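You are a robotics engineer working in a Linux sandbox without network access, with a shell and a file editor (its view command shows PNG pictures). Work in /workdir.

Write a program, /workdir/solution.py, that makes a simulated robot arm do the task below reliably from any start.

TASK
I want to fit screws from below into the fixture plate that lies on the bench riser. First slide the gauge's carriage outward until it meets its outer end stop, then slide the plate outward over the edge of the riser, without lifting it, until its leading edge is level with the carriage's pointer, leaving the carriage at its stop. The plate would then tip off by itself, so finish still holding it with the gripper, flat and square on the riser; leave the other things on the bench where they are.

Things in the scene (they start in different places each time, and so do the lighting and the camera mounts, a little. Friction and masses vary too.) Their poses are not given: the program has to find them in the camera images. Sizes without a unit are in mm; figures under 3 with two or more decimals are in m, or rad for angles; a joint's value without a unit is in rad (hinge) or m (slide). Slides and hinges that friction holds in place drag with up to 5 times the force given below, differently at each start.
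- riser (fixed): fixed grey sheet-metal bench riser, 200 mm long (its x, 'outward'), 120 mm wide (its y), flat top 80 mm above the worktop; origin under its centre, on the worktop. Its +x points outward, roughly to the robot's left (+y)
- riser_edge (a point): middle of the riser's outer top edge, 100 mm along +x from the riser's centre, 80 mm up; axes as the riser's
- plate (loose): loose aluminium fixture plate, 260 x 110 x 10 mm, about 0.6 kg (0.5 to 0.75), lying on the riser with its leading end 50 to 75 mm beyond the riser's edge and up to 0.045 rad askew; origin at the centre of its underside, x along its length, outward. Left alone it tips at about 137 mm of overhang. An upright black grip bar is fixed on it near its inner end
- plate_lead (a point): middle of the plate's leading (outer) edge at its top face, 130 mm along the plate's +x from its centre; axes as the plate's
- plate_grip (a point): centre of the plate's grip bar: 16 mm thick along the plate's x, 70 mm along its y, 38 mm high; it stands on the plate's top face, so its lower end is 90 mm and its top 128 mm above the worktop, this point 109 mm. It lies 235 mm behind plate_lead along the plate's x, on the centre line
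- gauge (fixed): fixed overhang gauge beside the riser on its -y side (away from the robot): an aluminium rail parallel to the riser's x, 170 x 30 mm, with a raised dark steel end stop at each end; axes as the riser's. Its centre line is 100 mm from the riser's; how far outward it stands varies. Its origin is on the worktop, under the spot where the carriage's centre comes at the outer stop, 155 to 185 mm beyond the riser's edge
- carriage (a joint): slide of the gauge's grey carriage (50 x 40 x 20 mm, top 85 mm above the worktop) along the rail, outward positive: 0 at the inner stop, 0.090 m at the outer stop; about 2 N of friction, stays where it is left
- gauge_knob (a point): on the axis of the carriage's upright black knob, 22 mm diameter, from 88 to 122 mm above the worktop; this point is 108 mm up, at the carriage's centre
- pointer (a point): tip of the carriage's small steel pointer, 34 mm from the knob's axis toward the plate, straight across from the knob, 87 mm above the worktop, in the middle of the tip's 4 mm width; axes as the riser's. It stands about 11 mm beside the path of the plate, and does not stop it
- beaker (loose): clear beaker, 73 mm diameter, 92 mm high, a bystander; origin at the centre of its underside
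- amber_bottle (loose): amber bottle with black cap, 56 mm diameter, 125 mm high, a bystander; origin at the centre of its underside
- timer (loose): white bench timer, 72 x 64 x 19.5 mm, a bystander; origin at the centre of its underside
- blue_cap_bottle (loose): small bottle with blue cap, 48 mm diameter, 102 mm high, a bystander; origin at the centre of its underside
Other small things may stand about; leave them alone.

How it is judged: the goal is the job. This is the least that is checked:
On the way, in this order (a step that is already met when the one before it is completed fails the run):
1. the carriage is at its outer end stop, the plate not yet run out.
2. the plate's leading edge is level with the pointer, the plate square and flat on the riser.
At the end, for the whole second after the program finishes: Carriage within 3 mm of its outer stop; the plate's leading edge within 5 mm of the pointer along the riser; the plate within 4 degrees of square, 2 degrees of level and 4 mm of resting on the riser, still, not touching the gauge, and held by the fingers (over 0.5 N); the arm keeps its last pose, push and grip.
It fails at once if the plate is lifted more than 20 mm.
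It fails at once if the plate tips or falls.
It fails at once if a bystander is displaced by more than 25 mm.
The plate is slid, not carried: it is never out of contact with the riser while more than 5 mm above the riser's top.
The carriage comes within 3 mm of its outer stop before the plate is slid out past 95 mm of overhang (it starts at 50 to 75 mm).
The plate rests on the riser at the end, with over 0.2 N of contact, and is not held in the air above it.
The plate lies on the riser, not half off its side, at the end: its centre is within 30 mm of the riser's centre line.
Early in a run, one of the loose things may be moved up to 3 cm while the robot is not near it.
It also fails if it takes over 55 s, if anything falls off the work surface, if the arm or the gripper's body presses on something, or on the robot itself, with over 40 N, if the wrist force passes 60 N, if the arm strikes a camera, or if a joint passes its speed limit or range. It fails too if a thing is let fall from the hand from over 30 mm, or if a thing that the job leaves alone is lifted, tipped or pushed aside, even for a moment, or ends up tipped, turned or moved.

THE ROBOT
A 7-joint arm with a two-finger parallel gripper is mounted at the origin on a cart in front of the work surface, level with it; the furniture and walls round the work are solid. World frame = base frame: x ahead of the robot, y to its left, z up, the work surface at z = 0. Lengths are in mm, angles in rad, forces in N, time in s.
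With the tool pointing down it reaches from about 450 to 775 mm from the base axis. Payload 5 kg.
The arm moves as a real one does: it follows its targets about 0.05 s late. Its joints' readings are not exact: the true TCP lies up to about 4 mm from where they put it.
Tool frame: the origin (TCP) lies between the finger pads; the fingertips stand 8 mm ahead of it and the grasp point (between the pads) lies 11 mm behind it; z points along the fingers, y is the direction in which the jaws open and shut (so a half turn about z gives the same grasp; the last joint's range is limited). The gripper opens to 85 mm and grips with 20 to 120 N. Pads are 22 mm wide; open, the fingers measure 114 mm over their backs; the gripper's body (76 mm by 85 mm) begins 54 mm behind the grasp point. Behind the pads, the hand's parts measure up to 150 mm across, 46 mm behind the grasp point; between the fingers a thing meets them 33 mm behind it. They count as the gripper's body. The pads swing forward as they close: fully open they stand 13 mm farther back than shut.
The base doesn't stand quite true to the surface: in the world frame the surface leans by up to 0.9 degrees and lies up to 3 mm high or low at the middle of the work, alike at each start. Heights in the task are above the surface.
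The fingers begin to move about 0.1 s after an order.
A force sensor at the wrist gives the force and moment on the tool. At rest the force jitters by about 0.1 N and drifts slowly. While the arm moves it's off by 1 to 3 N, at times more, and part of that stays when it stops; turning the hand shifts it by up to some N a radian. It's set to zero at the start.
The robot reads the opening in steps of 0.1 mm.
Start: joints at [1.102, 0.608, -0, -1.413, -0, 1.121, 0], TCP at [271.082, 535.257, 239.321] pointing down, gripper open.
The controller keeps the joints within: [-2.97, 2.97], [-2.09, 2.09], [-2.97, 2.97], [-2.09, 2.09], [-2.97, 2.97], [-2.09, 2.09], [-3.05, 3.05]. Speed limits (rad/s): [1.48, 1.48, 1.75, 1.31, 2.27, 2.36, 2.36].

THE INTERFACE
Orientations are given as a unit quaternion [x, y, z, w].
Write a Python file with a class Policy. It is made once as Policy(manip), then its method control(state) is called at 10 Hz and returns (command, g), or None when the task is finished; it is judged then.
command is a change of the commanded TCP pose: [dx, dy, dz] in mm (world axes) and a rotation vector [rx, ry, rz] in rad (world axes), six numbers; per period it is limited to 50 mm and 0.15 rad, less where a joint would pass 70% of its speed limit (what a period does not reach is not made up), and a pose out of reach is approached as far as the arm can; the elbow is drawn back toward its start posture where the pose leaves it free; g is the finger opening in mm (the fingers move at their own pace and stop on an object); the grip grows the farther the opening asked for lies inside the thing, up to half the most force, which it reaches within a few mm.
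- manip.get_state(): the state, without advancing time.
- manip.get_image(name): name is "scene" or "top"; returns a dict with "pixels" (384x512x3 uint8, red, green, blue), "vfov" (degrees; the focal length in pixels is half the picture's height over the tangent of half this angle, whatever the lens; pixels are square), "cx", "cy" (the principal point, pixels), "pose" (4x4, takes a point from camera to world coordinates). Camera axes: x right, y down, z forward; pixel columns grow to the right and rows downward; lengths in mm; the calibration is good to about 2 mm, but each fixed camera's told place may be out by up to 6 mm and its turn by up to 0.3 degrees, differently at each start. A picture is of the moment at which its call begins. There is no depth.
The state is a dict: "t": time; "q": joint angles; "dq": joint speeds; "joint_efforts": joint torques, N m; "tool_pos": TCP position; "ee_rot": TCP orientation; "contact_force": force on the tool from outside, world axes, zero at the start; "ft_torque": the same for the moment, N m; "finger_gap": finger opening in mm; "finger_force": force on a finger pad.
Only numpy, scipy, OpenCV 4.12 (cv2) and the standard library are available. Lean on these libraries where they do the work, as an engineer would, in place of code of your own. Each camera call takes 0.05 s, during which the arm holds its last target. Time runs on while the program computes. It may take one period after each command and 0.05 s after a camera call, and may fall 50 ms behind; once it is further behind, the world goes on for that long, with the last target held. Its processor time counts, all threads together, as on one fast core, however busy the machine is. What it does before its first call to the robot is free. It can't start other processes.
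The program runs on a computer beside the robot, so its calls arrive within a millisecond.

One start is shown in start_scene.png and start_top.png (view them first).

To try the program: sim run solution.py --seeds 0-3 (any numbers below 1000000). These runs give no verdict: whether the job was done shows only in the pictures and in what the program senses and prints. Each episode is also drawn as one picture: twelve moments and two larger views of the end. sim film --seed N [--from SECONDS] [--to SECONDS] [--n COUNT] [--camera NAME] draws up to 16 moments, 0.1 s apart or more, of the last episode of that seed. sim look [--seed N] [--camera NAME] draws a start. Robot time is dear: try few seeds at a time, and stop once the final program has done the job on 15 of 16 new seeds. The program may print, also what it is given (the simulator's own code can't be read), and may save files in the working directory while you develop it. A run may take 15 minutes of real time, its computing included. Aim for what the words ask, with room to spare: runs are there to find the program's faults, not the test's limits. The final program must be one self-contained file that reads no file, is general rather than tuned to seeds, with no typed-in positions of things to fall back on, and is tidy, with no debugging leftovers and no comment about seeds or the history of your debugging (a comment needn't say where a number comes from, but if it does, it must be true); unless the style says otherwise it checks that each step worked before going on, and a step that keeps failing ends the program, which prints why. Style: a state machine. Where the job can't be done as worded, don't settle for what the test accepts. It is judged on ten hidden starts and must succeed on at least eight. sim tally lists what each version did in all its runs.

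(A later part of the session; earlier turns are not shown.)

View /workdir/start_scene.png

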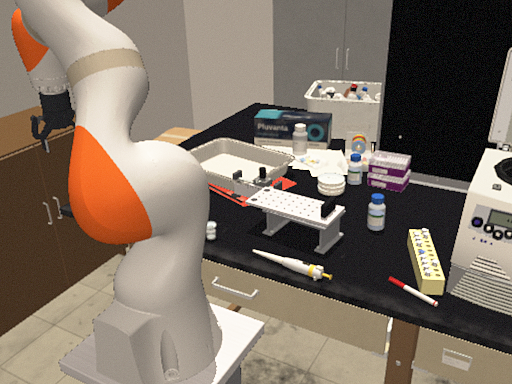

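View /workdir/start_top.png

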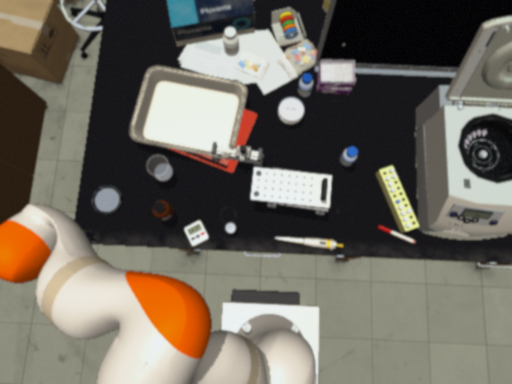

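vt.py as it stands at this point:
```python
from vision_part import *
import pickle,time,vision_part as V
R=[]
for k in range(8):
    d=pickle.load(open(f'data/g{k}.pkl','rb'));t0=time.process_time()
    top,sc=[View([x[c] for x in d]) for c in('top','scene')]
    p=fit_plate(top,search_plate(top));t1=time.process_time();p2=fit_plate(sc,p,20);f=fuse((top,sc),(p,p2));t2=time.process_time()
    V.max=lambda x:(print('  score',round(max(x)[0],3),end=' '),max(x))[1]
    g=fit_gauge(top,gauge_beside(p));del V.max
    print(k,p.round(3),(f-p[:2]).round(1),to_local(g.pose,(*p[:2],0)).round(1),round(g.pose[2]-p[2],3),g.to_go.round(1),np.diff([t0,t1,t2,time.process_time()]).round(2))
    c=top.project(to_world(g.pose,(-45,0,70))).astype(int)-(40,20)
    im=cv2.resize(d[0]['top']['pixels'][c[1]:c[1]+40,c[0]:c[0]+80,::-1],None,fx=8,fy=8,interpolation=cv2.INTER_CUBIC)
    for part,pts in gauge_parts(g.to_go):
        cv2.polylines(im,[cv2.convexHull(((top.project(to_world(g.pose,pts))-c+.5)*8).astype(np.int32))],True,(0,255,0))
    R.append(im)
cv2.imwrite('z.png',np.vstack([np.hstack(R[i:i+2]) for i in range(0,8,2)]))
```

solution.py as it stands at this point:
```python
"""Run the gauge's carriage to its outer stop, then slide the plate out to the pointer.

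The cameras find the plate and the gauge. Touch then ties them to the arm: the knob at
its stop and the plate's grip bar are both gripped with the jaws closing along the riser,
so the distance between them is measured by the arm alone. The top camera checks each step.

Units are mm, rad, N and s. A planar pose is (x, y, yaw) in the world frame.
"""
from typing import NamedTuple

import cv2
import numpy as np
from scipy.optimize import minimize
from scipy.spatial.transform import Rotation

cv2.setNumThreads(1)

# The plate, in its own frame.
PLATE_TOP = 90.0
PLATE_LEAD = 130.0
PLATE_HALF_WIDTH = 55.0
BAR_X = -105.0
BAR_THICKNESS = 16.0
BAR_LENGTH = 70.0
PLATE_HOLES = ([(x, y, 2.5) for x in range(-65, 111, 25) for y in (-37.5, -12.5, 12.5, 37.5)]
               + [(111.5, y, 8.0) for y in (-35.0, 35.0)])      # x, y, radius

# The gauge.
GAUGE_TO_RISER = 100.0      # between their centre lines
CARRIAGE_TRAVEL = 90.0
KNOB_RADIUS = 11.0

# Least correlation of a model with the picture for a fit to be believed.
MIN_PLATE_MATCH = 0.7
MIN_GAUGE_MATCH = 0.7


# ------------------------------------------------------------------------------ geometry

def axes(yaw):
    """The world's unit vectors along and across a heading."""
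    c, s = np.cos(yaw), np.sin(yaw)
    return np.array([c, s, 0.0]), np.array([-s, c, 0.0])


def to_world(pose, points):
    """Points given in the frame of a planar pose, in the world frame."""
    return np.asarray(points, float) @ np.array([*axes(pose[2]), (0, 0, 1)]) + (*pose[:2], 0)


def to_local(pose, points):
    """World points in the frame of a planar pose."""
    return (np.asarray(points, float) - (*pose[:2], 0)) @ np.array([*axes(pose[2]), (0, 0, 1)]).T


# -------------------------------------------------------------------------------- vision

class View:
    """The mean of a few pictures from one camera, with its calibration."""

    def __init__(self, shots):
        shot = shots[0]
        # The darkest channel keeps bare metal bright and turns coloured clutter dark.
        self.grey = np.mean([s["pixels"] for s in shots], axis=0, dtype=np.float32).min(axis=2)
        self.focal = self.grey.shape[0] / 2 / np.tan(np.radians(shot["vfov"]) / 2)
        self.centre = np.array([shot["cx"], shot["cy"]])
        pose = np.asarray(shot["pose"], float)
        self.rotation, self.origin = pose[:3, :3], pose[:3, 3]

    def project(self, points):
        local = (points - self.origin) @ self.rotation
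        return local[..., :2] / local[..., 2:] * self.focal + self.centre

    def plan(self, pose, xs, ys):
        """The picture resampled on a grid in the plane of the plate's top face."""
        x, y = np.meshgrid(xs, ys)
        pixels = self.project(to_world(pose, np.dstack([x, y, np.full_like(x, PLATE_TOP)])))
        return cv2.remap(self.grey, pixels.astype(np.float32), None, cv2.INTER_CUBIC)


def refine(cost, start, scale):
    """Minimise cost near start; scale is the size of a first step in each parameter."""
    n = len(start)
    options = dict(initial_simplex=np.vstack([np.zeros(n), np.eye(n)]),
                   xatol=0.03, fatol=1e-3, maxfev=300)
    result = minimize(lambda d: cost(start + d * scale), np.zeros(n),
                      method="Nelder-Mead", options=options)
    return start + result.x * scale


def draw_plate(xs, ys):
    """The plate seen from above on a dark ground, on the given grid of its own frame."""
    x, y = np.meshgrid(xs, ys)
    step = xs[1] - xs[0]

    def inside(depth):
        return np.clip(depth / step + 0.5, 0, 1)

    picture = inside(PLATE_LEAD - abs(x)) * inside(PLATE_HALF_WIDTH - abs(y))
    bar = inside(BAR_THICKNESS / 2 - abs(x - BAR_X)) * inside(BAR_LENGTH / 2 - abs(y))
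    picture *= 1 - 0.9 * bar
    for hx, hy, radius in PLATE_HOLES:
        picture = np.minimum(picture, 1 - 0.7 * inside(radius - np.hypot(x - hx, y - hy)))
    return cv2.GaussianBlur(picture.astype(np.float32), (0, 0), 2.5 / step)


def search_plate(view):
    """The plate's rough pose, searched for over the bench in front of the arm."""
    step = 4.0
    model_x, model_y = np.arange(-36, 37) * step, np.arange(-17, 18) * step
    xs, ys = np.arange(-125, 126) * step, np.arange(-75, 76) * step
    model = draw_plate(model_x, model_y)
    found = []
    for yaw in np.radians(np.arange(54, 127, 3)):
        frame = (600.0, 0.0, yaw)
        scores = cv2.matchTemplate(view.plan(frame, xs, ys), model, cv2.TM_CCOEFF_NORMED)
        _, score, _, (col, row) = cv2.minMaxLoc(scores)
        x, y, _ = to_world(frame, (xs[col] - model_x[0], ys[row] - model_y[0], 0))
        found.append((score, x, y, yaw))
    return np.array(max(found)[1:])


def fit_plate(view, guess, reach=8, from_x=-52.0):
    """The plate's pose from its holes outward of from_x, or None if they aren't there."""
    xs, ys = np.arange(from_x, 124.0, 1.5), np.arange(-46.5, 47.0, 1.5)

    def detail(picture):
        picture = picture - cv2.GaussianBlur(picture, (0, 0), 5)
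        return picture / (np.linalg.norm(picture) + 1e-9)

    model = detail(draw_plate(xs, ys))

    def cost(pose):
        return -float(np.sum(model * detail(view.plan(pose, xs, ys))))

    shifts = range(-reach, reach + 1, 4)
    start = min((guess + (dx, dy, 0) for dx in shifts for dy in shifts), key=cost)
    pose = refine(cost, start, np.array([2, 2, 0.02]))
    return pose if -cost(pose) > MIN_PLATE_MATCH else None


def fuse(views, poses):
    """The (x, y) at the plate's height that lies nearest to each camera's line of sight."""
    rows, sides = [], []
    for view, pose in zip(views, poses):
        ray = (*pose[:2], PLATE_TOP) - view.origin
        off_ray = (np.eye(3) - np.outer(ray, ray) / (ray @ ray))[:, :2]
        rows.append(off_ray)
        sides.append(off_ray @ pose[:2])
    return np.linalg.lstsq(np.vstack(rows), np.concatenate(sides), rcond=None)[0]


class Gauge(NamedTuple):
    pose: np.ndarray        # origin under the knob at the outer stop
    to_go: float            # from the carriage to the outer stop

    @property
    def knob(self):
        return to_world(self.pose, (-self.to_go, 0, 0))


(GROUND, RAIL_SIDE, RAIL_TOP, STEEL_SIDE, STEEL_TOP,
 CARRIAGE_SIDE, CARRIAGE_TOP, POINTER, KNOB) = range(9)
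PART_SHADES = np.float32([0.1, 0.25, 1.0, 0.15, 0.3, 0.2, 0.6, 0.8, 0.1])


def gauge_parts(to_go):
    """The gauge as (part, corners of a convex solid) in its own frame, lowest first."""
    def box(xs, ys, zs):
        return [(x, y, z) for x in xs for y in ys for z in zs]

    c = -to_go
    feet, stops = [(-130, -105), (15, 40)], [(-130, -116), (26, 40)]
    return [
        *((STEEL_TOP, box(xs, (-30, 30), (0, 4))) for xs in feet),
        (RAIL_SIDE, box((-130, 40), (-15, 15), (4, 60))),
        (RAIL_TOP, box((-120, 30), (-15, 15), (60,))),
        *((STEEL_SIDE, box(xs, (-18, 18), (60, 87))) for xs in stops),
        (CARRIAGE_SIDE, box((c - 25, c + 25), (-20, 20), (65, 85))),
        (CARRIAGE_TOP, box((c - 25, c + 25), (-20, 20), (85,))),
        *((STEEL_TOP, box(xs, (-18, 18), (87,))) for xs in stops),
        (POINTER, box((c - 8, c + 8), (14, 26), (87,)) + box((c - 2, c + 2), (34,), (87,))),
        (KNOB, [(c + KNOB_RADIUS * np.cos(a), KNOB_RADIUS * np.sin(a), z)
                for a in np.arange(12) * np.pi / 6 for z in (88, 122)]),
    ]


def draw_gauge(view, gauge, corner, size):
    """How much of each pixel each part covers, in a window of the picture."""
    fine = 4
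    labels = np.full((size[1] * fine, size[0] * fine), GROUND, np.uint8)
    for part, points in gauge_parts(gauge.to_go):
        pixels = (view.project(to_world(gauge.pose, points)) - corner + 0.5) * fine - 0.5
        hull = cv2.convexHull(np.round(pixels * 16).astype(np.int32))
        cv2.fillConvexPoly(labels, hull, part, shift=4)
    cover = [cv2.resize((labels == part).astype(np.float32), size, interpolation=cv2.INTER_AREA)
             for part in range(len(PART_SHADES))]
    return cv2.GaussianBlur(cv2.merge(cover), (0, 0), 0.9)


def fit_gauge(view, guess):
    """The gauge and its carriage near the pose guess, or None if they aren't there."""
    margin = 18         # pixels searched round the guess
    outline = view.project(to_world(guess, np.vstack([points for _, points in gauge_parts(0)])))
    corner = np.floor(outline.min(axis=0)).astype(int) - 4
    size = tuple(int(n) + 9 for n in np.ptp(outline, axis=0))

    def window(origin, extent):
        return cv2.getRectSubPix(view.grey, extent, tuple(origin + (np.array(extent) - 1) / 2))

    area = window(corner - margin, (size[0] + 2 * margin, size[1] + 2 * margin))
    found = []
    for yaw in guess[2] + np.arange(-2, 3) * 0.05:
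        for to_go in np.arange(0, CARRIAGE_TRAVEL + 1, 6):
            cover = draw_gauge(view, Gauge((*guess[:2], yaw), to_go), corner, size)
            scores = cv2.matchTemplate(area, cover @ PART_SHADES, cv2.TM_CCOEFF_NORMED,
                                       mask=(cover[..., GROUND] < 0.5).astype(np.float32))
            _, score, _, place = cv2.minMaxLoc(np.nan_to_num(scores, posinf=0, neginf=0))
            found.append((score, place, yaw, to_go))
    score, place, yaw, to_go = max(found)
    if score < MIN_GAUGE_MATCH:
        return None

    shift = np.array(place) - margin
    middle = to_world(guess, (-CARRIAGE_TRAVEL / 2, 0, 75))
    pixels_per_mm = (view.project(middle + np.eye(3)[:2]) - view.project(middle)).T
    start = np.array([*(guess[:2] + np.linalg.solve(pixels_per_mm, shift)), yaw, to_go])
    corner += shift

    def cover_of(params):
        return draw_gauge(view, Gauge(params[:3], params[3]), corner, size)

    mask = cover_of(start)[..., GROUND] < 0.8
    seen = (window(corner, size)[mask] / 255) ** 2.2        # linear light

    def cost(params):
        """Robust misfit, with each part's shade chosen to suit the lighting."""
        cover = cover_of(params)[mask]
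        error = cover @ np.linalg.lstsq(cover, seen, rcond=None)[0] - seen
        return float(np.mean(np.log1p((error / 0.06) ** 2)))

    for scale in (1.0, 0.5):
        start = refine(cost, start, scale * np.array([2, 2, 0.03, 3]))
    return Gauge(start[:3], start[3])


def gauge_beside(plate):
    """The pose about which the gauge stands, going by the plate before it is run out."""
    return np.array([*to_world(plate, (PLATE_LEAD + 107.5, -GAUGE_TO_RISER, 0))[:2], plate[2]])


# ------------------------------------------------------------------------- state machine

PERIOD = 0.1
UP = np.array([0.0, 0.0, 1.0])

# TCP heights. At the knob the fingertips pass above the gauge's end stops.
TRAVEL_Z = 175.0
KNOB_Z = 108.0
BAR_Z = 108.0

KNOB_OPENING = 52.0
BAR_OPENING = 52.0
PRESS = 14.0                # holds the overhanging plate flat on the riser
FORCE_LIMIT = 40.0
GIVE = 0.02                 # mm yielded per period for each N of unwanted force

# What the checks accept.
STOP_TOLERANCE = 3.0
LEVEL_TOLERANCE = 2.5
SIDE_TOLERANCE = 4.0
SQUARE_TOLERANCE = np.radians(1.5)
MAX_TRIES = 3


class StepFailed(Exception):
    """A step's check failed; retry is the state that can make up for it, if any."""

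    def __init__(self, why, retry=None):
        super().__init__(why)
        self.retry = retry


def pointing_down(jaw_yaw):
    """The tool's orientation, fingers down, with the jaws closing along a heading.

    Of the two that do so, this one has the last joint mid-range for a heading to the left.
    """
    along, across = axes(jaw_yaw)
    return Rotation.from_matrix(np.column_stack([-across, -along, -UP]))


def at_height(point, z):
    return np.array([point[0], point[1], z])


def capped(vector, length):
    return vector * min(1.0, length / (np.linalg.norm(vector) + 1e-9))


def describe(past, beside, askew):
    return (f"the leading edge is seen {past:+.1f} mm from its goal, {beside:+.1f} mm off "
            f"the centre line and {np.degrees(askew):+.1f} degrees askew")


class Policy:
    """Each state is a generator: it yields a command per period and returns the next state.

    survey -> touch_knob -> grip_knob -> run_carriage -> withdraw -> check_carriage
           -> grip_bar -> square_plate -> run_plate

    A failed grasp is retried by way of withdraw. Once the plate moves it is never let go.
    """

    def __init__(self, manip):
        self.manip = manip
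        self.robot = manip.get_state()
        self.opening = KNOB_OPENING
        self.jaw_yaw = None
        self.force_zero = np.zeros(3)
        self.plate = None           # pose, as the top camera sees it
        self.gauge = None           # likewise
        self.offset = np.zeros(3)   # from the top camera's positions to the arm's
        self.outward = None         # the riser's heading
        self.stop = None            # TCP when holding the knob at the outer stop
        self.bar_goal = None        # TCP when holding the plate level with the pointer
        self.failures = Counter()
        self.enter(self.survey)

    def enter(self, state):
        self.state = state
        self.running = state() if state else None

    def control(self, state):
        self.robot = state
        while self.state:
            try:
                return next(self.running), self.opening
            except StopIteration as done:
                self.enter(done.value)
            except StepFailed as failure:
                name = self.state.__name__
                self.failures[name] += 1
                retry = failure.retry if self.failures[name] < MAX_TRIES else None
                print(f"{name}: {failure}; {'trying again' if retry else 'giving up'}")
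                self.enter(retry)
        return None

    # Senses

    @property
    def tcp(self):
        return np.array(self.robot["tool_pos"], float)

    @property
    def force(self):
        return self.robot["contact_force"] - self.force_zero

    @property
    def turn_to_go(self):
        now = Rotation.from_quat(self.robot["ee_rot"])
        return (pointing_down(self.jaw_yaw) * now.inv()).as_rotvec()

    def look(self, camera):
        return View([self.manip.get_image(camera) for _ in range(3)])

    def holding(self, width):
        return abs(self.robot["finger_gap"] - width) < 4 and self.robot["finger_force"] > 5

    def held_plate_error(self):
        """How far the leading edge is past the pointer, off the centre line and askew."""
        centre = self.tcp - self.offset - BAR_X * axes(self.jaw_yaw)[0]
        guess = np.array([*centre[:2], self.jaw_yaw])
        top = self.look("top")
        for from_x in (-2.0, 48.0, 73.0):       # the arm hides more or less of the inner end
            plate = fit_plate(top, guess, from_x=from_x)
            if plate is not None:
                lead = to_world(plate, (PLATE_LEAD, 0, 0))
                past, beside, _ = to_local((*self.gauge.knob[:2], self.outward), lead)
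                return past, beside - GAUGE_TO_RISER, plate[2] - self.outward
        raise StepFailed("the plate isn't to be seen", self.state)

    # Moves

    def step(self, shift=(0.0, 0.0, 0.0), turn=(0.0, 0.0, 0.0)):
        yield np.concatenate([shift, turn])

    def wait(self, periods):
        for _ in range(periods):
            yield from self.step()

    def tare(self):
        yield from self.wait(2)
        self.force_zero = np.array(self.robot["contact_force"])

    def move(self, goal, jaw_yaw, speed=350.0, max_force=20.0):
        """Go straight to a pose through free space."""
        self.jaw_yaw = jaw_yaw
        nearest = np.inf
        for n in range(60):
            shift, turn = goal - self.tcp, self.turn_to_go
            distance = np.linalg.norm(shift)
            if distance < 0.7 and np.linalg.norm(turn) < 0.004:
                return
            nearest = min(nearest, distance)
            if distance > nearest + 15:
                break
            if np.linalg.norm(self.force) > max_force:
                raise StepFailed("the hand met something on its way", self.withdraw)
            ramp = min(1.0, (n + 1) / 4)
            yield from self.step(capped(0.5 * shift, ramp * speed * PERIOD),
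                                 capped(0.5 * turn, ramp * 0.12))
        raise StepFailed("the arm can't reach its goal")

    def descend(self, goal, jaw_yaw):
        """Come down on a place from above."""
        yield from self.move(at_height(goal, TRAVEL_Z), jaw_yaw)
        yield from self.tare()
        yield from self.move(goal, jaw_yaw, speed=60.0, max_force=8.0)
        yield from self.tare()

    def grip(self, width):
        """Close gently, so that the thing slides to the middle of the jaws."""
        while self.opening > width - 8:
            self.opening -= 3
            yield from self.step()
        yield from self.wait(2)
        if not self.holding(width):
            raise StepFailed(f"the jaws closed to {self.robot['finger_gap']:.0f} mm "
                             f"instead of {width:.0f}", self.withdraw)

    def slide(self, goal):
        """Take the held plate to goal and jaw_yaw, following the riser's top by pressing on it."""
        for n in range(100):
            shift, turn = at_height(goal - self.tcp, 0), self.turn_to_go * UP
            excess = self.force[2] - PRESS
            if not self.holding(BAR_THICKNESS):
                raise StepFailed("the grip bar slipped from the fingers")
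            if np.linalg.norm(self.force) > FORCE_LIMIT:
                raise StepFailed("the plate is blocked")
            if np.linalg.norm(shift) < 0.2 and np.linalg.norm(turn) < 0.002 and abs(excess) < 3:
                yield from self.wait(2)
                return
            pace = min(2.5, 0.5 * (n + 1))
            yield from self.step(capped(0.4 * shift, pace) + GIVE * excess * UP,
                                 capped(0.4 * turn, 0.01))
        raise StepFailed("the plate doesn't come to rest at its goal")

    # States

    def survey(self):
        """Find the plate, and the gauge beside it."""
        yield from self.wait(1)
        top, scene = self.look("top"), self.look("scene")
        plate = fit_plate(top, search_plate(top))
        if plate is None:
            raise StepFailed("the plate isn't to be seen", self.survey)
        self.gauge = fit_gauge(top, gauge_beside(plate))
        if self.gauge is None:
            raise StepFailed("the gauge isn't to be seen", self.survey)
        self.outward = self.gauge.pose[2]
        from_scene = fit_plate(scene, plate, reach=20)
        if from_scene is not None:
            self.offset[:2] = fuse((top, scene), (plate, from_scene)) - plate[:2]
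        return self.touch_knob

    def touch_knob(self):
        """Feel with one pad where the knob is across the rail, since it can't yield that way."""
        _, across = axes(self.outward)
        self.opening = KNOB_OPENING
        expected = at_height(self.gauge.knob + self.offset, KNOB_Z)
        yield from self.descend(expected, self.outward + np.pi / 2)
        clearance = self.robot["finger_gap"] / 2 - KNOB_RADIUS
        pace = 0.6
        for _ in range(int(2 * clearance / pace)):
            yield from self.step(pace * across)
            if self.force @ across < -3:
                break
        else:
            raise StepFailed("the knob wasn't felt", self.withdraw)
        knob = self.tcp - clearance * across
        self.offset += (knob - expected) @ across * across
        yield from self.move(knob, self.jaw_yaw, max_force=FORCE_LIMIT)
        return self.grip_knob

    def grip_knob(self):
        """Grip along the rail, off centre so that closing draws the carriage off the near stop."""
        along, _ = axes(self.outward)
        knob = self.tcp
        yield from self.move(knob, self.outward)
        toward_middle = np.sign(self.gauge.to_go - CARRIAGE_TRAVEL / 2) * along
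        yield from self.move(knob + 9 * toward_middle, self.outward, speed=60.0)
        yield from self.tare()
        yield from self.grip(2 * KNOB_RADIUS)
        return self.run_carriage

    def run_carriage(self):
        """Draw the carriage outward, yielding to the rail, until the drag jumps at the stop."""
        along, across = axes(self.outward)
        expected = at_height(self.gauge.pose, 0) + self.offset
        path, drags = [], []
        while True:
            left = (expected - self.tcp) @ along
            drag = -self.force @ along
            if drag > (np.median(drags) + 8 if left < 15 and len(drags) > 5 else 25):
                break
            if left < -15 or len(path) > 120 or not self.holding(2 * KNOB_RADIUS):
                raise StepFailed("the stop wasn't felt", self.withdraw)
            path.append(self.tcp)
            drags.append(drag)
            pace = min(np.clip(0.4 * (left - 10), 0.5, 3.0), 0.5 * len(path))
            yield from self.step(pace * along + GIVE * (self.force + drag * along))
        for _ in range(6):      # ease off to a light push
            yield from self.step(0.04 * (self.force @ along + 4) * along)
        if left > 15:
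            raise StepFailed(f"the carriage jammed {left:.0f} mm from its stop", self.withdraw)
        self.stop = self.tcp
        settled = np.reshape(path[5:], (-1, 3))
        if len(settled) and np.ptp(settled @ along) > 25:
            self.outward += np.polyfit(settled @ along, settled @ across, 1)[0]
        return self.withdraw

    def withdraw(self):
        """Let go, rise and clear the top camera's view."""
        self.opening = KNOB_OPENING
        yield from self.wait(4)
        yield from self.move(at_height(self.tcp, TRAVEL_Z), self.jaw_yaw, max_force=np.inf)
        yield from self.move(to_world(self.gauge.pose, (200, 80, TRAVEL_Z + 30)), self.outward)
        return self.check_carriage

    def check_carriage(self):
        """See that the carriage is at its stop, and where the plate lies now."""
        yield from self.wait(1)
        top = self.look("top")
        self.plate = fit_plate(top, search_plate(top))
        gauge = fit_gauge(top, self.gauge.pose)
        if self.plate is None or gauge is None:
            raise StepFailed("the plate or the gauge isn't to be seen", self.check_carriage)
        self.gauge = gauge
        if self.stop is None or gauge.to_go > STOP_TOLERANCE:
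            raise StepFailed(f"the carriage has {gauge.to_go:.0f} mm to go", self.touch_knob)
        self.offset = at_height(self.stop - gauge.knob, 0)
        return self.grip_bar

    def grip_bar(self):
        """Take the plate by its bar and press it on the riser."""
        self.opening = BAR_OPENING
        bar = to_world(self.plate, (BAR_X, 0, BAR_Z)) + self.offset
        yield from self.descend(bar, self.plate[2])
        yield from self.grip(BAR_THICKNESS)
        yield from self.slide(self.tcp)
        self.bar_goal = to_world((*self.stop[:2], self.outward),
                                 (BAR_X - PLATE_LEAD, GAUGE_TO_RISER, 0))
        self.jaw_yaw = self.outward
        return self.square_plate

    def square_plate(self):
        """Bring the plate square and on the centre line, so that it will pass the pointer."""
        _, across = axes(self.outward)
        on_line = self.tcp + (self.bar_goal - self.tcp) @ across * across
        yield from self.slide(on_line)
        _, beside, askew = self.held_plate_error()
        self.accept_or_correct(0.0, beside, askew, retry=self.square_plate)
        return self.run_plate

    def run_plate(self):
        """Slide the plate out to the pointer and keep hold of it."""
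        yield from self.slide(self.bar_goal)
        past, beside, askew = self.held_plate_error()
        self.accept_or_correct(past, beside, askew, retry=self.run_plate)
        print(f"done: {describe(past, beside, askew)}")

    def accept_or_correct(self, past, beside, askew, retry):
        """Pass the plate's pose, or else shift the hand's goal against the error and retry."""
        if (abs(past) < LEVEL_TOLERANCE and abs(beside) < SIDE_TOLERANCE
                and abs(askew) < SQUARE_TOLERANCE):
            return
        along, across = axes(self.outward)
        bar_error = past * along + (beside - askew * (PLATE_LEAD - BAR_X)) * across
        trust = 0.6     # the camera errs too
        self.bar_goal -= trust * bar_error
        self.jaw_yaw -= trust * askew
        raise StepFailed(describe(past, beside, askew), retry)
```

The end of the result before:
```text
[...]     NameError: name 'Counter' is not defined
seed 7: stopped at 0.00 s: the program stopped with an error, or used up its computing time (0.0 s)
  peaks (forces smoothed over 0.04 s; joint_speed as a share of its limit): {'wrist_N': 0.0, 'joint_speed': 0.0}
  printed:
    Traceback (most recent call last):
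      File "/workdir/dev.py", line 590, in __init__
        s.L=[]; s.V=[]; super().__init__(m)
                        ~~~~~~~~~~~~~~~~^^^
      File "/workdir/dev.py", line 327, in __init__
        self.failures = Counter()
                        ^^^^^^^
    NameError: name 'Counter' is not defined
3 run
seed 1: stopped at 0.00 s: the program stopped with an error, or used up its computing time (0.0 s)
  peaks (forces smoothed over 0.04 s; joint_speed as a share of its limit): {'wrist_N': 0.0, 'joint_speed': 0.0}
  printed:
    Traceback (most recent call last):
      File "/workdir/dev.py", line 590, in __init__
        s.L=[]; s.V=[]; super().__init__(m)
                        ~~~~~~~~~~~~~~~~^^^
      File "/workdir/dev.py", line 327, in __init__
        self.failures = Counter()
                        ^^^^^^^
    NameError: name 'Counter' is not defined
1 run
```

```bash
cd /workdir; sed -i 's/^from typing import/from collections import Counter\nfrom typing import/' vision_part.py; cat vision_part.py motion_part.py > solution.py; cat solution.py log_part.py > dev.py; sim run dev.py --seeds 6 | tee o.txt; grep -q done: o.txt && sim run dev.py --seeds 1 && sim run dev.py --seeds 7
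```

```text
seed 6: ran (32.87 s, 0.62 s of it while the program computed)
  peaks (forces smoothed over 0.04 s; joint_speed as a share of its limit): {'wrist_N': 18.45, 'joint_speed': 0.7}
  printed:
    [0.0] -> survey [271.1 535.3 239.3] F [0. 0. 0.]
    [0.1] -> touch_knob [271.1 535.3 239.3] F [-0.1 -0.1  0.1] [617.93  129.921   1.509] 91.5 off [0.9 3.7 0. ] yaw 1.509 None
    [8.2] -> grip_knob [611.7  42.3 107.6] F [0.  0.1 0. ]
    [11.8] -> run_carriage [612.5  50.5 108. ] F [-2.2 -8.1 14.1]
    [16.2] -> withdraw [616.7 126.9 108.9] F [ 0.5 -4.9 -1.3]
    [18.1] -> check_carriage [550.3 333.9 204.9] F [0.2 1.  0.2]
    [18.1] -> grip_bar [549.5 336.7 205.3] F [0.4 0.3 0.1] [617.921 127.646   1.514] -0.5 off [-1.2 -1.2  0. ] yaw 1.515 [ 508.301 -114.6      1.555]
    [24.7] -> square_plate [ 505.6 -220.9  107.7] F [-1.1  0.6 13.4]
    [25.8] -> run_plate [ 497.2 -220.4  107.7] F [ 3.6 -0.2 14.1]
    done: the leading edge is seen -1.0 mm from its goal, +2.2 mm off the centre line and +0.4 degrees askew
    [31.3] -> None [ 503.8 -102.2  108.7] F [-0.  -3.8 14.6]
    /workdir/data/r3_25211.pkl
seed 6 drawn, picture: /workdir/pics/film_16_6.png
1 run
seed 1: ran (31.42 s, 0.68 s of it while the program computed)
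  peaks (forces smoothed over 0.04 s; joint_speed as a share of its limit): {'wrist_N': 21.36, 'joint_speed': 0.7}
  printed:
    [0.0] -> survey [271.1 535.3 239.3] F [0. 0. 0.]
    [0.1] -> touch_knob [271.1 535.3 239.3] F [ 0.2 -0.   0.1] [547.582 209.322   1.749] 74.8 off [ 2.8 -3.3  0. ] yaw 1.749 None
    [7.8] -> grip_knob [563.5 132.4 107.6] F [0.3 0.3 0.3]
    [11.6] -> run_carriage [562.3 141.2 108.1] F [-0.7 -0.6 13.9]
    [15.3] -> withdraw [552.1 198.9 108.8] F [ 1.3 -4.2 -0.2]
    [17.5] -> check_carriage [433.4 392.1 205. ] F [-0.7  9.  -1.1]
    [17.6] -> grip_bar [433.5 391.9 205. ] F [-0.8  8.8 -1.2] [548.252 209.183   1.739] 1.1 off [ 3.7 -9.2  0. ] yaw 1.745 [493.425 -35.814   1.752]
    [24.1] -> square_plate [ 516.2 -148.3  107.7] F [-1.5  0.3 13.8]
    [25.0] -> run_plate [ 511.8 -149.1  107.7] F [ 3.6  0.2 14.1]
    done: the leading edge is seen -0.5 mm from its goal, +1.0 mm off the centre line and +0.5 degrees askew
    [29.9] -> None [494.3 -49.9 108.5] F [ 0.8 -3.8 13.9]
    /workdir/data/r4_26767.pkl
seed 1 drawn, picture: /workdir/pics/film_17_1.png
1 run
seed 7: ran (31.38 s, 0.63 s of it while the program computed)
  peaks (forces smoothed over 0.04 s; joint_speed as a share of its limit): {'wrist_N': 20.98, 'joint_speed': 0.67}
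  printed:
    [0.0] -> survey [271.1 535.3 239.3] F [0. 0. 0.]
    [0.1] -> touch_knob [271.1 535.3 239.3] F [ 0.1 -0.1 -0.1] [638.155 170.19    1.457] 79.4 off [-1.5  0.2  0. ] yaw 1.457 None
    [7.9] -> grip_knob [627.4  91.5 107.6] F [ 0.  -0.1 -0.4]
    [11.6] -> run_carriage [628.6  99.7 108.1] F [-3.3 -9.6 16.1]
    [16.0] -> withdraw [636.2 165.4 108.9] F [ 0.9 -5.  -2.3]
    [18.1] -> check_carriage [581.3 378.5 205.1] F [-0.3 -0.3 -0.2]
    [18.2] -> grip_bar [581.4 378.1 205.1] F [-0.3 -0.2 -0. ] [638.212 168.511   1.459] -0.1 off [-2.  -3.2  0. ] yaw 1.455 [514.702 -42.771   1.442]
    [24.6] -> square_plate [ 499.5 -150.1  107.7] F [-1.2  0.4 11.8]
    [25.3] -> run_plate [ 498.8 -150.1  107.7] F [ 3.5 -0.8 13.8]
    done: the leading edge is seen -0.2 mm from its goal, +1.9 mm off the centre line and +0.3 degrees askew
    [29.8] -> None [509.6 -56.5 108.4] F [-0.8 -4.4 14.4]
    /workdir/data/r5_26899.pkl
seed 7 drawn, picture: /workdir/pics/film_18_7.png
1 run
```

```bash
cd /workdir; python3 -c "
import pickle,glob,numpy as np
np.set_printoptions(suppress=True,linewidth=200)
d=pickle.load(open(glob.glob('data/r4_*')[0],'rb'))
for l in d['L']:
  if 15.2<l['t']<22.6:print(round(l['t'],1),l['name'],l['tool_pos'].round(0),l['contact_force'].round(1),l['ft_torque'].round(2),l['finger_gap'],round(l['finger_force'],1))"; sim film --seed 1 --from 16 --to 19 --n 6 --camera top
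```

View /workdir/pics/film_17_1.png

```text
15.3 withdraw [552. 199. 109.] [  1.7 -13.    1. ] [-2.73 -0.51  0.02] 20.383000000000003 58.7
15.4 withdraw [552. 199. 109.] [  1.8 -13.2   1. ] [-2.73 -0.5   0.01] 20.383000000000003 58.7
15.5 withdraw [552. 200. 109.] [-0.4  0.   0.1] [ 0.01  0.01 -0.01] 33.681000000000004 0.0
15.6 withdraw [552. 200. 109.] [-0.3 -0.1  0.1] [ 0.    0.01 -0.  ] 48.614000000000004 0.0
15.7 withdraw [552. 200. 109.] [-0.4 -0.2  0.1] [-0.01  0.    0.  ] 51.993 0.0
15.8 withdraw [552. 200. 113.] [-0.2  0.1 -1.4] [ 0.    0.02 -0.  ] 51.993 0.0
15.9 withdraw [552. 200. 127.] [-0.5 -0.3 -0.6] [0.01 0.01 0.  ] 51.993 0.0
16.0 withdraw [552. 200. 148.] [-0.2 -0.4 -0.2] [ 0.    0.01 -0.  ] 51.993 0.0
16.1 withdraw [552. 200. 167.] [-0.6 -0.5  0.1] [ 0.    0.01 -0.  ] 51.993 0.0
16.2 withdraw [552. 200. 175.] [-0.6  0.2  0.6] [-0.    0.01 -0.01] 51.993 0.0
16.3 withdraw [550. 204. 178.] [ 0.1 -0.1  0. ] [-0.02 -0.01  0.  ] 51.993 0.0
16.4 withdraw [543. 215. 179.] [ 0.  -0.5  0.4] [-0.02 -0.02 -0.  ] 51.993 0.0
16.5 withdraw [531. 234. 182.] [-0.5 -0.2 -0.7] [-0.02 -0.01 -0.01] 51.993 0.0
16.6 withdraw [515. 260. 186.] [ 0.3  0.3 -0.4] [-0.01 -0.03 -0.  ] 51.993 0.0
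16.7 withdraw [497. 290. 190.] [-0.1  0.1  0.2] [ 0.01 -0.01  0.  ] 51.993 0.0
16.8 withdraw [478. 319. 194.] [0.2 0.  0. ] [ 0.01 -0.01  0.  ] 51.993 0.0
16.9 withdraw [460. 349. 199.] [-0.4  0.3 -0.3] [ 0.02 -0.01  0.  ] 51.993 0.0
17.0 withdraw [444. 375. 202.] [-0.8  0.3  0.5] [0.04 0.01 0.  ] 51.993 0.0
17.1 withdraw [435. 389. 205.] [-0.9  0.5 -0.4] [ 0.04  0.03 -0.01] 51.993 0.0
17.2 withdraw [432. 394. 205.] [-0.4  0.5 -0.1] [0.01 0.01 0.  ] 51.993 0.0
17.3 withdraw [432. 394. 205.] [-0.6  0.1  0.3] [ 0.01 -0.   -0.  ] 51.993 0.0
17.4 withdraw [433. 393. 205.] [-0.4 -0.1 -0.3] [-0.    0.01 -0.  ] 51.993 0.0
17.5 check_carriage [433. 392. 205.] [-0.3  0.2  0. ] [-0.01  0.01 -0.  ] 51.993 0.0
17.6 grip_bar [433. 392. 205.] [-0.5 -0.  -0. ] [ 0.    0.01 -0.01] 51.993 0.0
18.1 grip_bar [434. 388. 205.] [-0.4  0.5  0.2] [0.03 0.01 0.  ] 51.993 0.0
18.2 grip_bar [436. 374. 204.] [-0.6  0.5  0.5] [ 0.03 -0.   -0.01] 51.993 0.0
18.3 grip_bar [440. 352. 203.] [0.2 0.9 0.2] [ 0.02 -0.   -0.  ] 51.993 0.0
18.4 grip_bar [444. 322. 201.] [0.  0.6 0.4] [ 0.03 -0.01 -0.  ] 51.993 0.0
18.5 grip_bar [450. 287. 199.] [-0.5  0.1  0.9] [-0.   -0.02 -0.  ] 51.993 0.0
18.6 grip_bar [455. 252. 197.] [-0.2 -0.6 -0.3] [-0.   -0.02 -0.01] 51.993 0.0
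18.7 grip_bar [460. 218. 195.] [ 0.2 -0.9  0.5] [-0.   -0.02 -0.  ] 51.993 0.0
18.8 grip_bar [466. 183. 193.] [ 0.3 -0.1  0.3] [-0.   -0.04 -0.01] 51.993 0.0
18.9 grip_bar [471. 149. 192.] [0.2 0.1 0.2] [-0.01 -0.01  0.  ] 51.993 0.0
19.0 grip_bar [476. 114. 190.] [-0.2  0.2  0.3] [ 0.01 -0.03  0.  ] 51.993 0.0
19.1 grip_bar [481.  80. 188.] [-0.5 -1.1 -0.9] [-0.   -0.01 -0.01] 51.993 0.0
19.2 grip_bar [487.  45. 186.] [ 0.4 -0.3  0.2] [-0.   -0.02 -0.  ] 51.993 0.0
19.3 grip_bar [492.  11. 184.] [ 0.2 -0.9  0.1] [-0.   -0.01 -0.  ] 51.993 0.0
19.4 grip_bar [497. -24. 182.] [ 0.8 -0.1  0.5] [-0.   -0.02  0.  ] 51.993 0.0
19.5 grip_bar [502. -58. 180.] [-0.  -0.5 -0. ] [ 0.   -0.02 -0.  ] 51.993 0.0
19.6 grip_bar [508. -93. 178.] [-0.5 -0.   0.2] [-0.   -0.02  0.  ] 51.993 0.0
19.7 grip_bar [ 512. -124.  176.] [-0.3 -0.4  0.1] [-0.02 -0.    0.  ] 51.993 0.0
19.8 grip_bar [ 515. -144.  175.] [ 0.3 -1.3  0.1] [-0.05 -0.   -0.01] 51.993 0.0
19.9 grip_bar [ 516. -150.  175.] [-0.3 -0.5 -0.4] [-0.02  0.    0.  ] 51.993 0.0
20.0 grip_bar [ 516. -151.  175.] [-0.4  0.1 -0.2] [-0.01  0.01  0.  ] 51.993 0.0
20.1 grip_bar [ 516. -149.  175.] [-0.6  0.2  0.1] [-0.    0.01 -0.01] 51.993 0.0
20.2 grip_bar [ 516. -148.  175.] [-0.3  0.3  0.3] [0.   0.01 0.  ] 51.993 0.0
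20.3 grip_bar [ 516. -148.  175.] [-0.4  0.1  0.1] [0.01 0.   0.  ] 51.993 0.0
20.4 grip_bar [ 516. -148.  175.] [-0.2  0.  -0.1] [ 0.01  0.01 -0.  ] 51.993 0.0
20.5 grip_bar [ 516. -148.  174.] [-0.2  0.1  0.2] [-0.  0. -0.] 51.993 0.0
20.6 grip_bar [ 516. -148.  172.] [-0.5 -0.6 -0. ] [-0.    0.01  0.  ] 51.993 0.0
20.7 grip_bar [ 516. -148.  168.] [-0.4 -0.3  0.2] [-0.  0.  0.] 51.993 0.0
20.8 grip_bar [ 516. -148.  163.] [-0.4 -0.1  0.3] [-0.   -0.   -0.01] 51.993 0.0
20.9 grip_bar [ 516. -148.  157.] [-0.3 -0.3  0.1] [ 0.   -0.01 -0.  ] 51.993 0.0
21.0 grip_bar [ 516. -148.  151.] [-0.2  0.   0.1] [-0.01 -0.   -0.  ] 51.993 0.0
21.1 grip_bar [ 516. -148.  145.] [-0.4  0.2  0.1] [ 0.01  0.   -0.01] 51.993 0.0
21.2 grip_bar [ 516. -148.  139.] [-0.6 -0.2 -0.5] [-0.    0.01 -0.  ] 51.993 0.0
21.3 grip_bar [ 516. -148.  133.] [-0.4 -0.1 -0. ] [ 0.01  0.   -0.  ] 51.993 0.0
21.4 grip_bar [ 516. -148.  127.] [-0.2 -0.1  0.2] [ 0.    0.01 -0.  ] 51.993 0.0
21.5 grip_bar [ 516. -148.  121.] [-0.5  0.   0. ] [-0.   -0.01 -0.  ] 51.993 0.0
21.6 grip_bar [ 516. -148.  115.] [-0.6 -0.4 -0.2] [-0.01  0.01 -0.  ] 51.993 0.0
21.7 grip_bar [ 516. -148.  110.] [-0.5 -0.4  0.5] [ 0.01 -0.   -0.  ] 51.993 0.0
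21.8 grip_bar [ 516. -148.  108.] [-0.2  0.2  0.2] [0. 0. 0.] 51.993 0.0
21.9 grip_bar [ 516. -148.  108.] [-0.4 -0.1 -0.1] [ 0.01  0.   -0.  ] 51.993 0.0
22.0 grip_bar [ 516. -148.  108.] [-0.5  0.1  0.3] [-0. -0. -0.] 51.993 0.0
22.1 grip_bar [ 516. -148.  108.] [-0.5  0.   0.1] [0.   0.01 0.  ] 51.993 0.0
22.2 grip_bar [ 516. -148.  108.] [-0.1 -0.1  0.2] [ 0.    0.01 -0.  ] 49.050000000000004 0.0
22.3 grip_bar [ 516. -148.  108.] [-0.4  0.3 -0.2] [ 0.01 -0.    0.  ] 45.998000000000005 0.0
22.4 grip_bar [ 516. -148.  108.] [-0.3  0.1 -0.2] [ 0.    0.01 -0.  ] 43.055 0.0
22.5 grip_bar [ 516. -148.  108.] [-0.5 -0.1  0.2] [0.   0.   0.01] 40.00300000000001 0.0
picture: /workdir/pics/part_0_1.png
```

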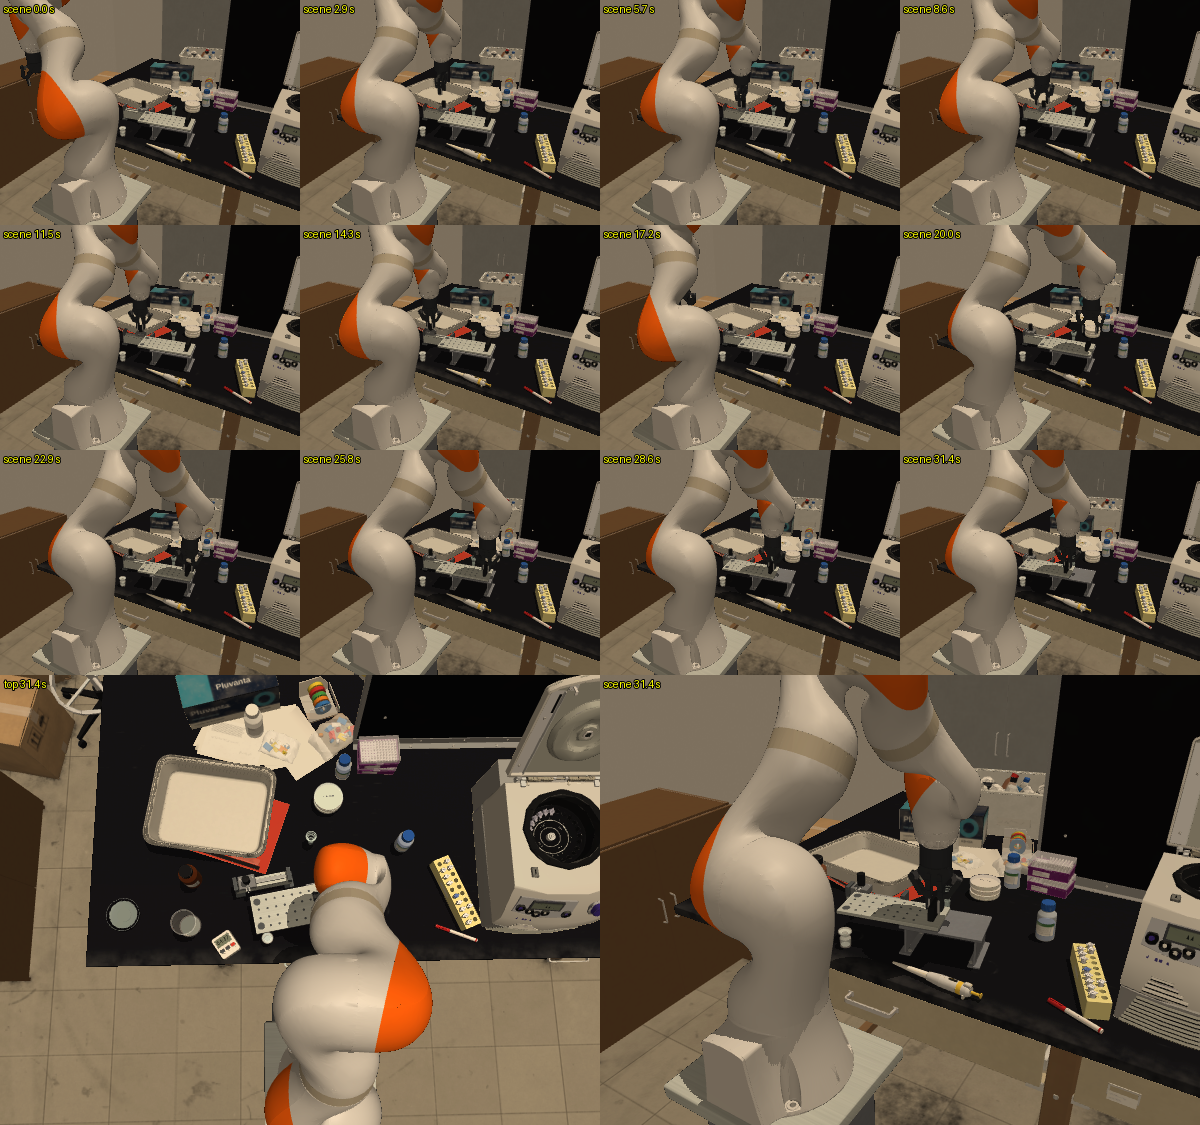

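```bash
cd /workdir; cp vision_part.py vision_old.py; python3 - <<'E'
s=open('motion_part.py').read()
s=s.replace("""        yield from self.move(knob, self.outward)
""","""        yield from self.move(knob, self.outward)
        yield from self.tare()
""").replace("""speed=60.0)
        yield from self.tare()
        yield from self.grip(2""","""speed=30.0)
        yield from self.grip(2""")
open('motion_part.py','w').write(s)
s=open('vision_part.py').read()
s=s.replace("""    def detail(picture):
        picture = picture - cv2""","""    def detail(picture):
        \"\"\"Small dark spots, regardless of the shadows they lie in.\"\"\"
        filled = cv2.morphologyEx(picture, cv2.MORPH_CLOSE, np.ones((15, 15), np.uint8))
        picture = picture / np.maximum(filled, 1e-3)
        picture = picture - cv2""")
open('vision_part.py','w').write(s)
E
cat > ht.py <<'E'
import pickle,glob,numpy as np,vision_old as A,vision_part as B
for fn in sorted(glob.glob('data/r[2-5]_*')):
    d=pickle.load(open(fn,'rb'));p=d['L'][-1]['tool_pos'];y=d['yaw']
    for M in(A,B):
        v=M.View.__new__(M.View);v.__dict__=d['V'][-1][2];o=M.refine
        def rf(c,s,k):
            r=o(c,s,k);print(r.round(3),round(-c(r),2),end=' | ');return r
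        M.refine=rf
        for fx in(-2.,48.,73.):M.fit_plate(v,np.array([*(p+105*M.axes(y)[0])[:2],y]),12,fx)
        M.refine=o;print()
E
python3 ht.py; OMP_NUM_THREADS=1 python3 vt.py
cat vision_part.py motion_part.py > solution.py; cat solution.py log_part.py > dev.py
cat dev.py - > fault.py <<'E'

_L=Policy
class Policy(_L):
    n=0
    def check_carriage(s):
        r=yield from super().check_carriage()
        s.n+=1
        if s.n==1: raise StepFailed('INJECTED redo', s.touch_knob)
        return r
    def grip_bar(s):
        r=yield from super().grip_bar()
        a,c=axes(s.outward); s.bar_goal+=-5*a+6*c
        return r
E
sim run fault.py --seeds 5
```

```text
[541.155 -12.285   1.377] 0.96 | [541.113 -12.149   1.377] 0.97 | [541.244 -12.09    1.378] 0.98 | 
[541.088 -12.225   1.377] 0.96 | [541.058 -12.098   1.376] 0.97 | [541.179 -12.038   1.377] 0.98 | 
[509.375   3.024   1.52 ] 0.97 | [509.383   3.093   1.521] 0.97 | [509.4     3.188   1.521] 0.98 | 
[509.404   3.088   1.521] 0.97 | [509.351   3.163   1.521] 0.97 | [509.291   3.154   1.52 ] 0.98 | 
[472.546  62.319   1.752] 0.83 | [472.206  62.358   1.748] 0.97 | [472.396  62.417   1.751] 0.97 | 
[472.07   62.317   1.749] 0.94 | [472.267  62.409   1.749] 0.97 | [472.386  62.333   1.75 ] 0.97 | 
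[522.626  51.016   1.46 ] 0.97 | [522.574  51.181   1.46 ] 0.97 | [522.711  51.195   1.461] 0.98 | 
[522.653  51.052   1.46 ] 0.97 | [522.524  51.189   1.459] 0.97 | [522.735  51.234   1.46 ] 0.98 | 
  score 0.895 0 [ 515.759 -125.107    1.328] [-0.3 -0.5] [-246.   101.3    0. ] 0.04 52.5 [0.1  0.07 0.3 ]
  score 0.902 1 [493.378 -35.765   1.752] [ 2.8 -3.3] [-231.7   96.7    0. ] -0.003 75.0 [0.1  0.07 0.28]
  score 0.857 2 [ 494.581 -127.233    1.375] [-2.5  3.2] [-244.5   99.5    0. ] 0.023 70.9 [0.1  0.07 0.27]
  score 0.91 3 [ 477.066 -128.697    1.607] [-1.1  3.4] [-220.4   97.6    0. ] -0.0 71.6 [0.1  0.07 0.28]
  score 0.908 4 [526.44  -86.713   1.395] [0.6 0.7] [-230.2   98.4    0. ] -0.001 69.6 [0.1  0.07 0.3 ]
  score 0.901 5 [515.395 -72.462   1.455] [0.2 0.9] [-237.   101.1    0. ] 0.018 71.5 [0.1  0.07 0.28]
  score 0.944 6 [ 508.274 -114.539    1.554] [0.9 3.6] [-250.7   94.2    0. ] -0.046 91.4 [0.1  0.07 0.28]
  score 0.875 7 [514.738 -42.769   1.443] [-1.6  0.2] [-226.    98.1    0. ] 0.012 79.7 [0.11 0.08 0.27]
seed 5: ran (50.08 s, 1.03 s of it while the program computed)
  peaks (forces smoothed over 0.04 s; joint_speed as a share of its limit): {'wrist_N': 19.03, 'joint_speed': 0.7}
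  printed:
    [0.0] -> survey [271.1 535.3 239.3] F [0. 0. 0.]
    [0.1] -> touch_knob [271.1 535.3 239.3] F [ 0.1  0.1 -0.1] [639.158 153.245   1.475] 71.3 off [0.2 0.9 0. ] yaw 1.475 None
    [7.8] -> grip_knob [633.7  83.1 107.6] F [-0.3  0.1  0. ]
    [11.7] -> run_carriage [634.7  91.7 108.1] F [-3.3 -7.2 14.4]
    [16.0] -> withdraw [640.1 150.4 108.8] F [ 0.4 -5.  -1.4]
    [18.1] -> check_carriage [578.6 360.5 205.1] F [-0.1  0.2 -0.2]
    check_carriage: INJECTED redo; trying again
    [18.2] -> touch_knob [578.7 360.1 205.1] F [-0.2 -0.2 -0. ] [639.406 153.265   1.469] 1.4 off [ 0.8 -1.5  0. ] yaw 1.479 [515.431 -72.457   1.456]
    [25.2] -> grip_knob [639.8 150.5 107.6] F [ 0.1 -0.3 -0.1]
    [29.1] -> run_carriage [639.2 142.1 108.2] F [-2.   6.9 14.2]
    [31.9] -> withdraw [640.  150.5 108.5] F [ 0.4 -4.8 -1.2]
    [34.0] -> check_carriage [580.  360.8 205.1] F [ 0.4 -0.2  0. ]
    [34.1] -> grip_bar [580.1 360.4 205.1] F [ 0.4 -0.  -0. ] [639.425 153.292   1.469] 1.4 off [ 0.7 -1.4  0. ] yaw 1.479 [515.376 -72.454   1.455]
    [40.5] -> square_plate [ 504.1 -178.3  107.7] F [-2.7 -0.4 12.1]
    square_plate: the leading edge is seen +0.0 mm from its goal, +4.8 mm off the centre line and -0.3 degrees askew; trying again
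    [41.2] -> square_plate [ 503.5 -178.2  107.7] F [ 3.5 -0.6 13.5]
    square_plate: the leading edge is seen +0.0 mm from its goal, +4.9 mm off the centre line and +0.7 degrees askew; trying again
    [42.2] -> square_plate [ 506.7 -178.6  107.7] F [-4.7 -1.  13.7]
    [42.8] -> run_plate [ 507.8 -178.8  107.7] F [-3.9 -0.6 13.9]
    run_plate: the leading edge is seen -4.9 mm from its goal, +0.3 mm off the centre line and -0.1 degrees askew; trying again
    [47.7] -> run_plate [517.1 -79.3 108.4] F [-0.3 -4.8 14.2]
    done: the leading edge is seen -2.1 mm from its goal, +0.5 mm off the centre line and +0.1 degrees askew
    [48.5] -> None [517.8 -76.4 108.5] F [-1.1 -4.8 14. ]
    /workdir/data/r6_24433.pkl
seed 5 drawn, picture: /workdir/pics/film_19_5.png
1 run
```

```bash
cd /workdir; sed -i 's/^MAX_TRIES = 3/MAX_TRIES = 4/; s/^STOP_TOLERANCE = 3.0/STOP_TOLERANCE = 4.0        # the stop is found by touch; the camera only confirms it/' motion_part.py; cat vision_part.py motion_part.py > solution.py; sim run solution.py --seeds 100-103
```

```text
seed 100: ran (34.02 s, 0.67 s of it while the program computed)
  peaks (forces smoothed over 0.04 s; joint_speed as a share of its limit): {'wrist_N': 16.18, 'joint_speed': 0.7}
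  printed:
    done: the leading edge is seen +1.6 mm from its goal, +1.3 mm off the centre line and +0.3 degrees askew
seed 101: ran (30.42 s, 0.67 s of it while the program computed)
  peaks (forces smoothed over 0.04 s; joint_speed as a share of its limit): {'wrist_N': 18.53, 'joint_speed': 0.7}
  printed:
    done: the leading edge is seen -1.5 mm from its goal, +1.3 mm off the centre line and +0.3 degrees askew
seed 102: ran (31.73 s, 0.68 s of it while the program computed)
  peaks (forces smoothed over 0.04 s; joint_speed as a share of its limit): {'wrist_N': 16.18, 'joint_speed': 0.7}
  printed:
    done: the leading edge is seen +1.5 mm from its goal, +1.4 mm off the centre line and +0.2 degrees askew
seed 103: ran (32.49 s, 0.64 s of it while the program computed)
  peaks (forces smoothed over 0.04 s; joint_speed as a share of its limit): {'wrist_N': 19.37, 'joint_speed': 0.7}
  printed:
    done: the leading edge is seen +0.8 mm from its goal, +1.3 mm off the centre line and +0.4 degrees askew
seed 100 drawn, picture: /workdir/pics/film_23_100.png
seed 101 drawn, picture: /workdir/pics/film_23_101.png
seed 102 drawn, picture: /workdir/pics/film_23_102.png
seed 103 drawn, picture: /workdir/pics/film_23_103.png
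4 run
```

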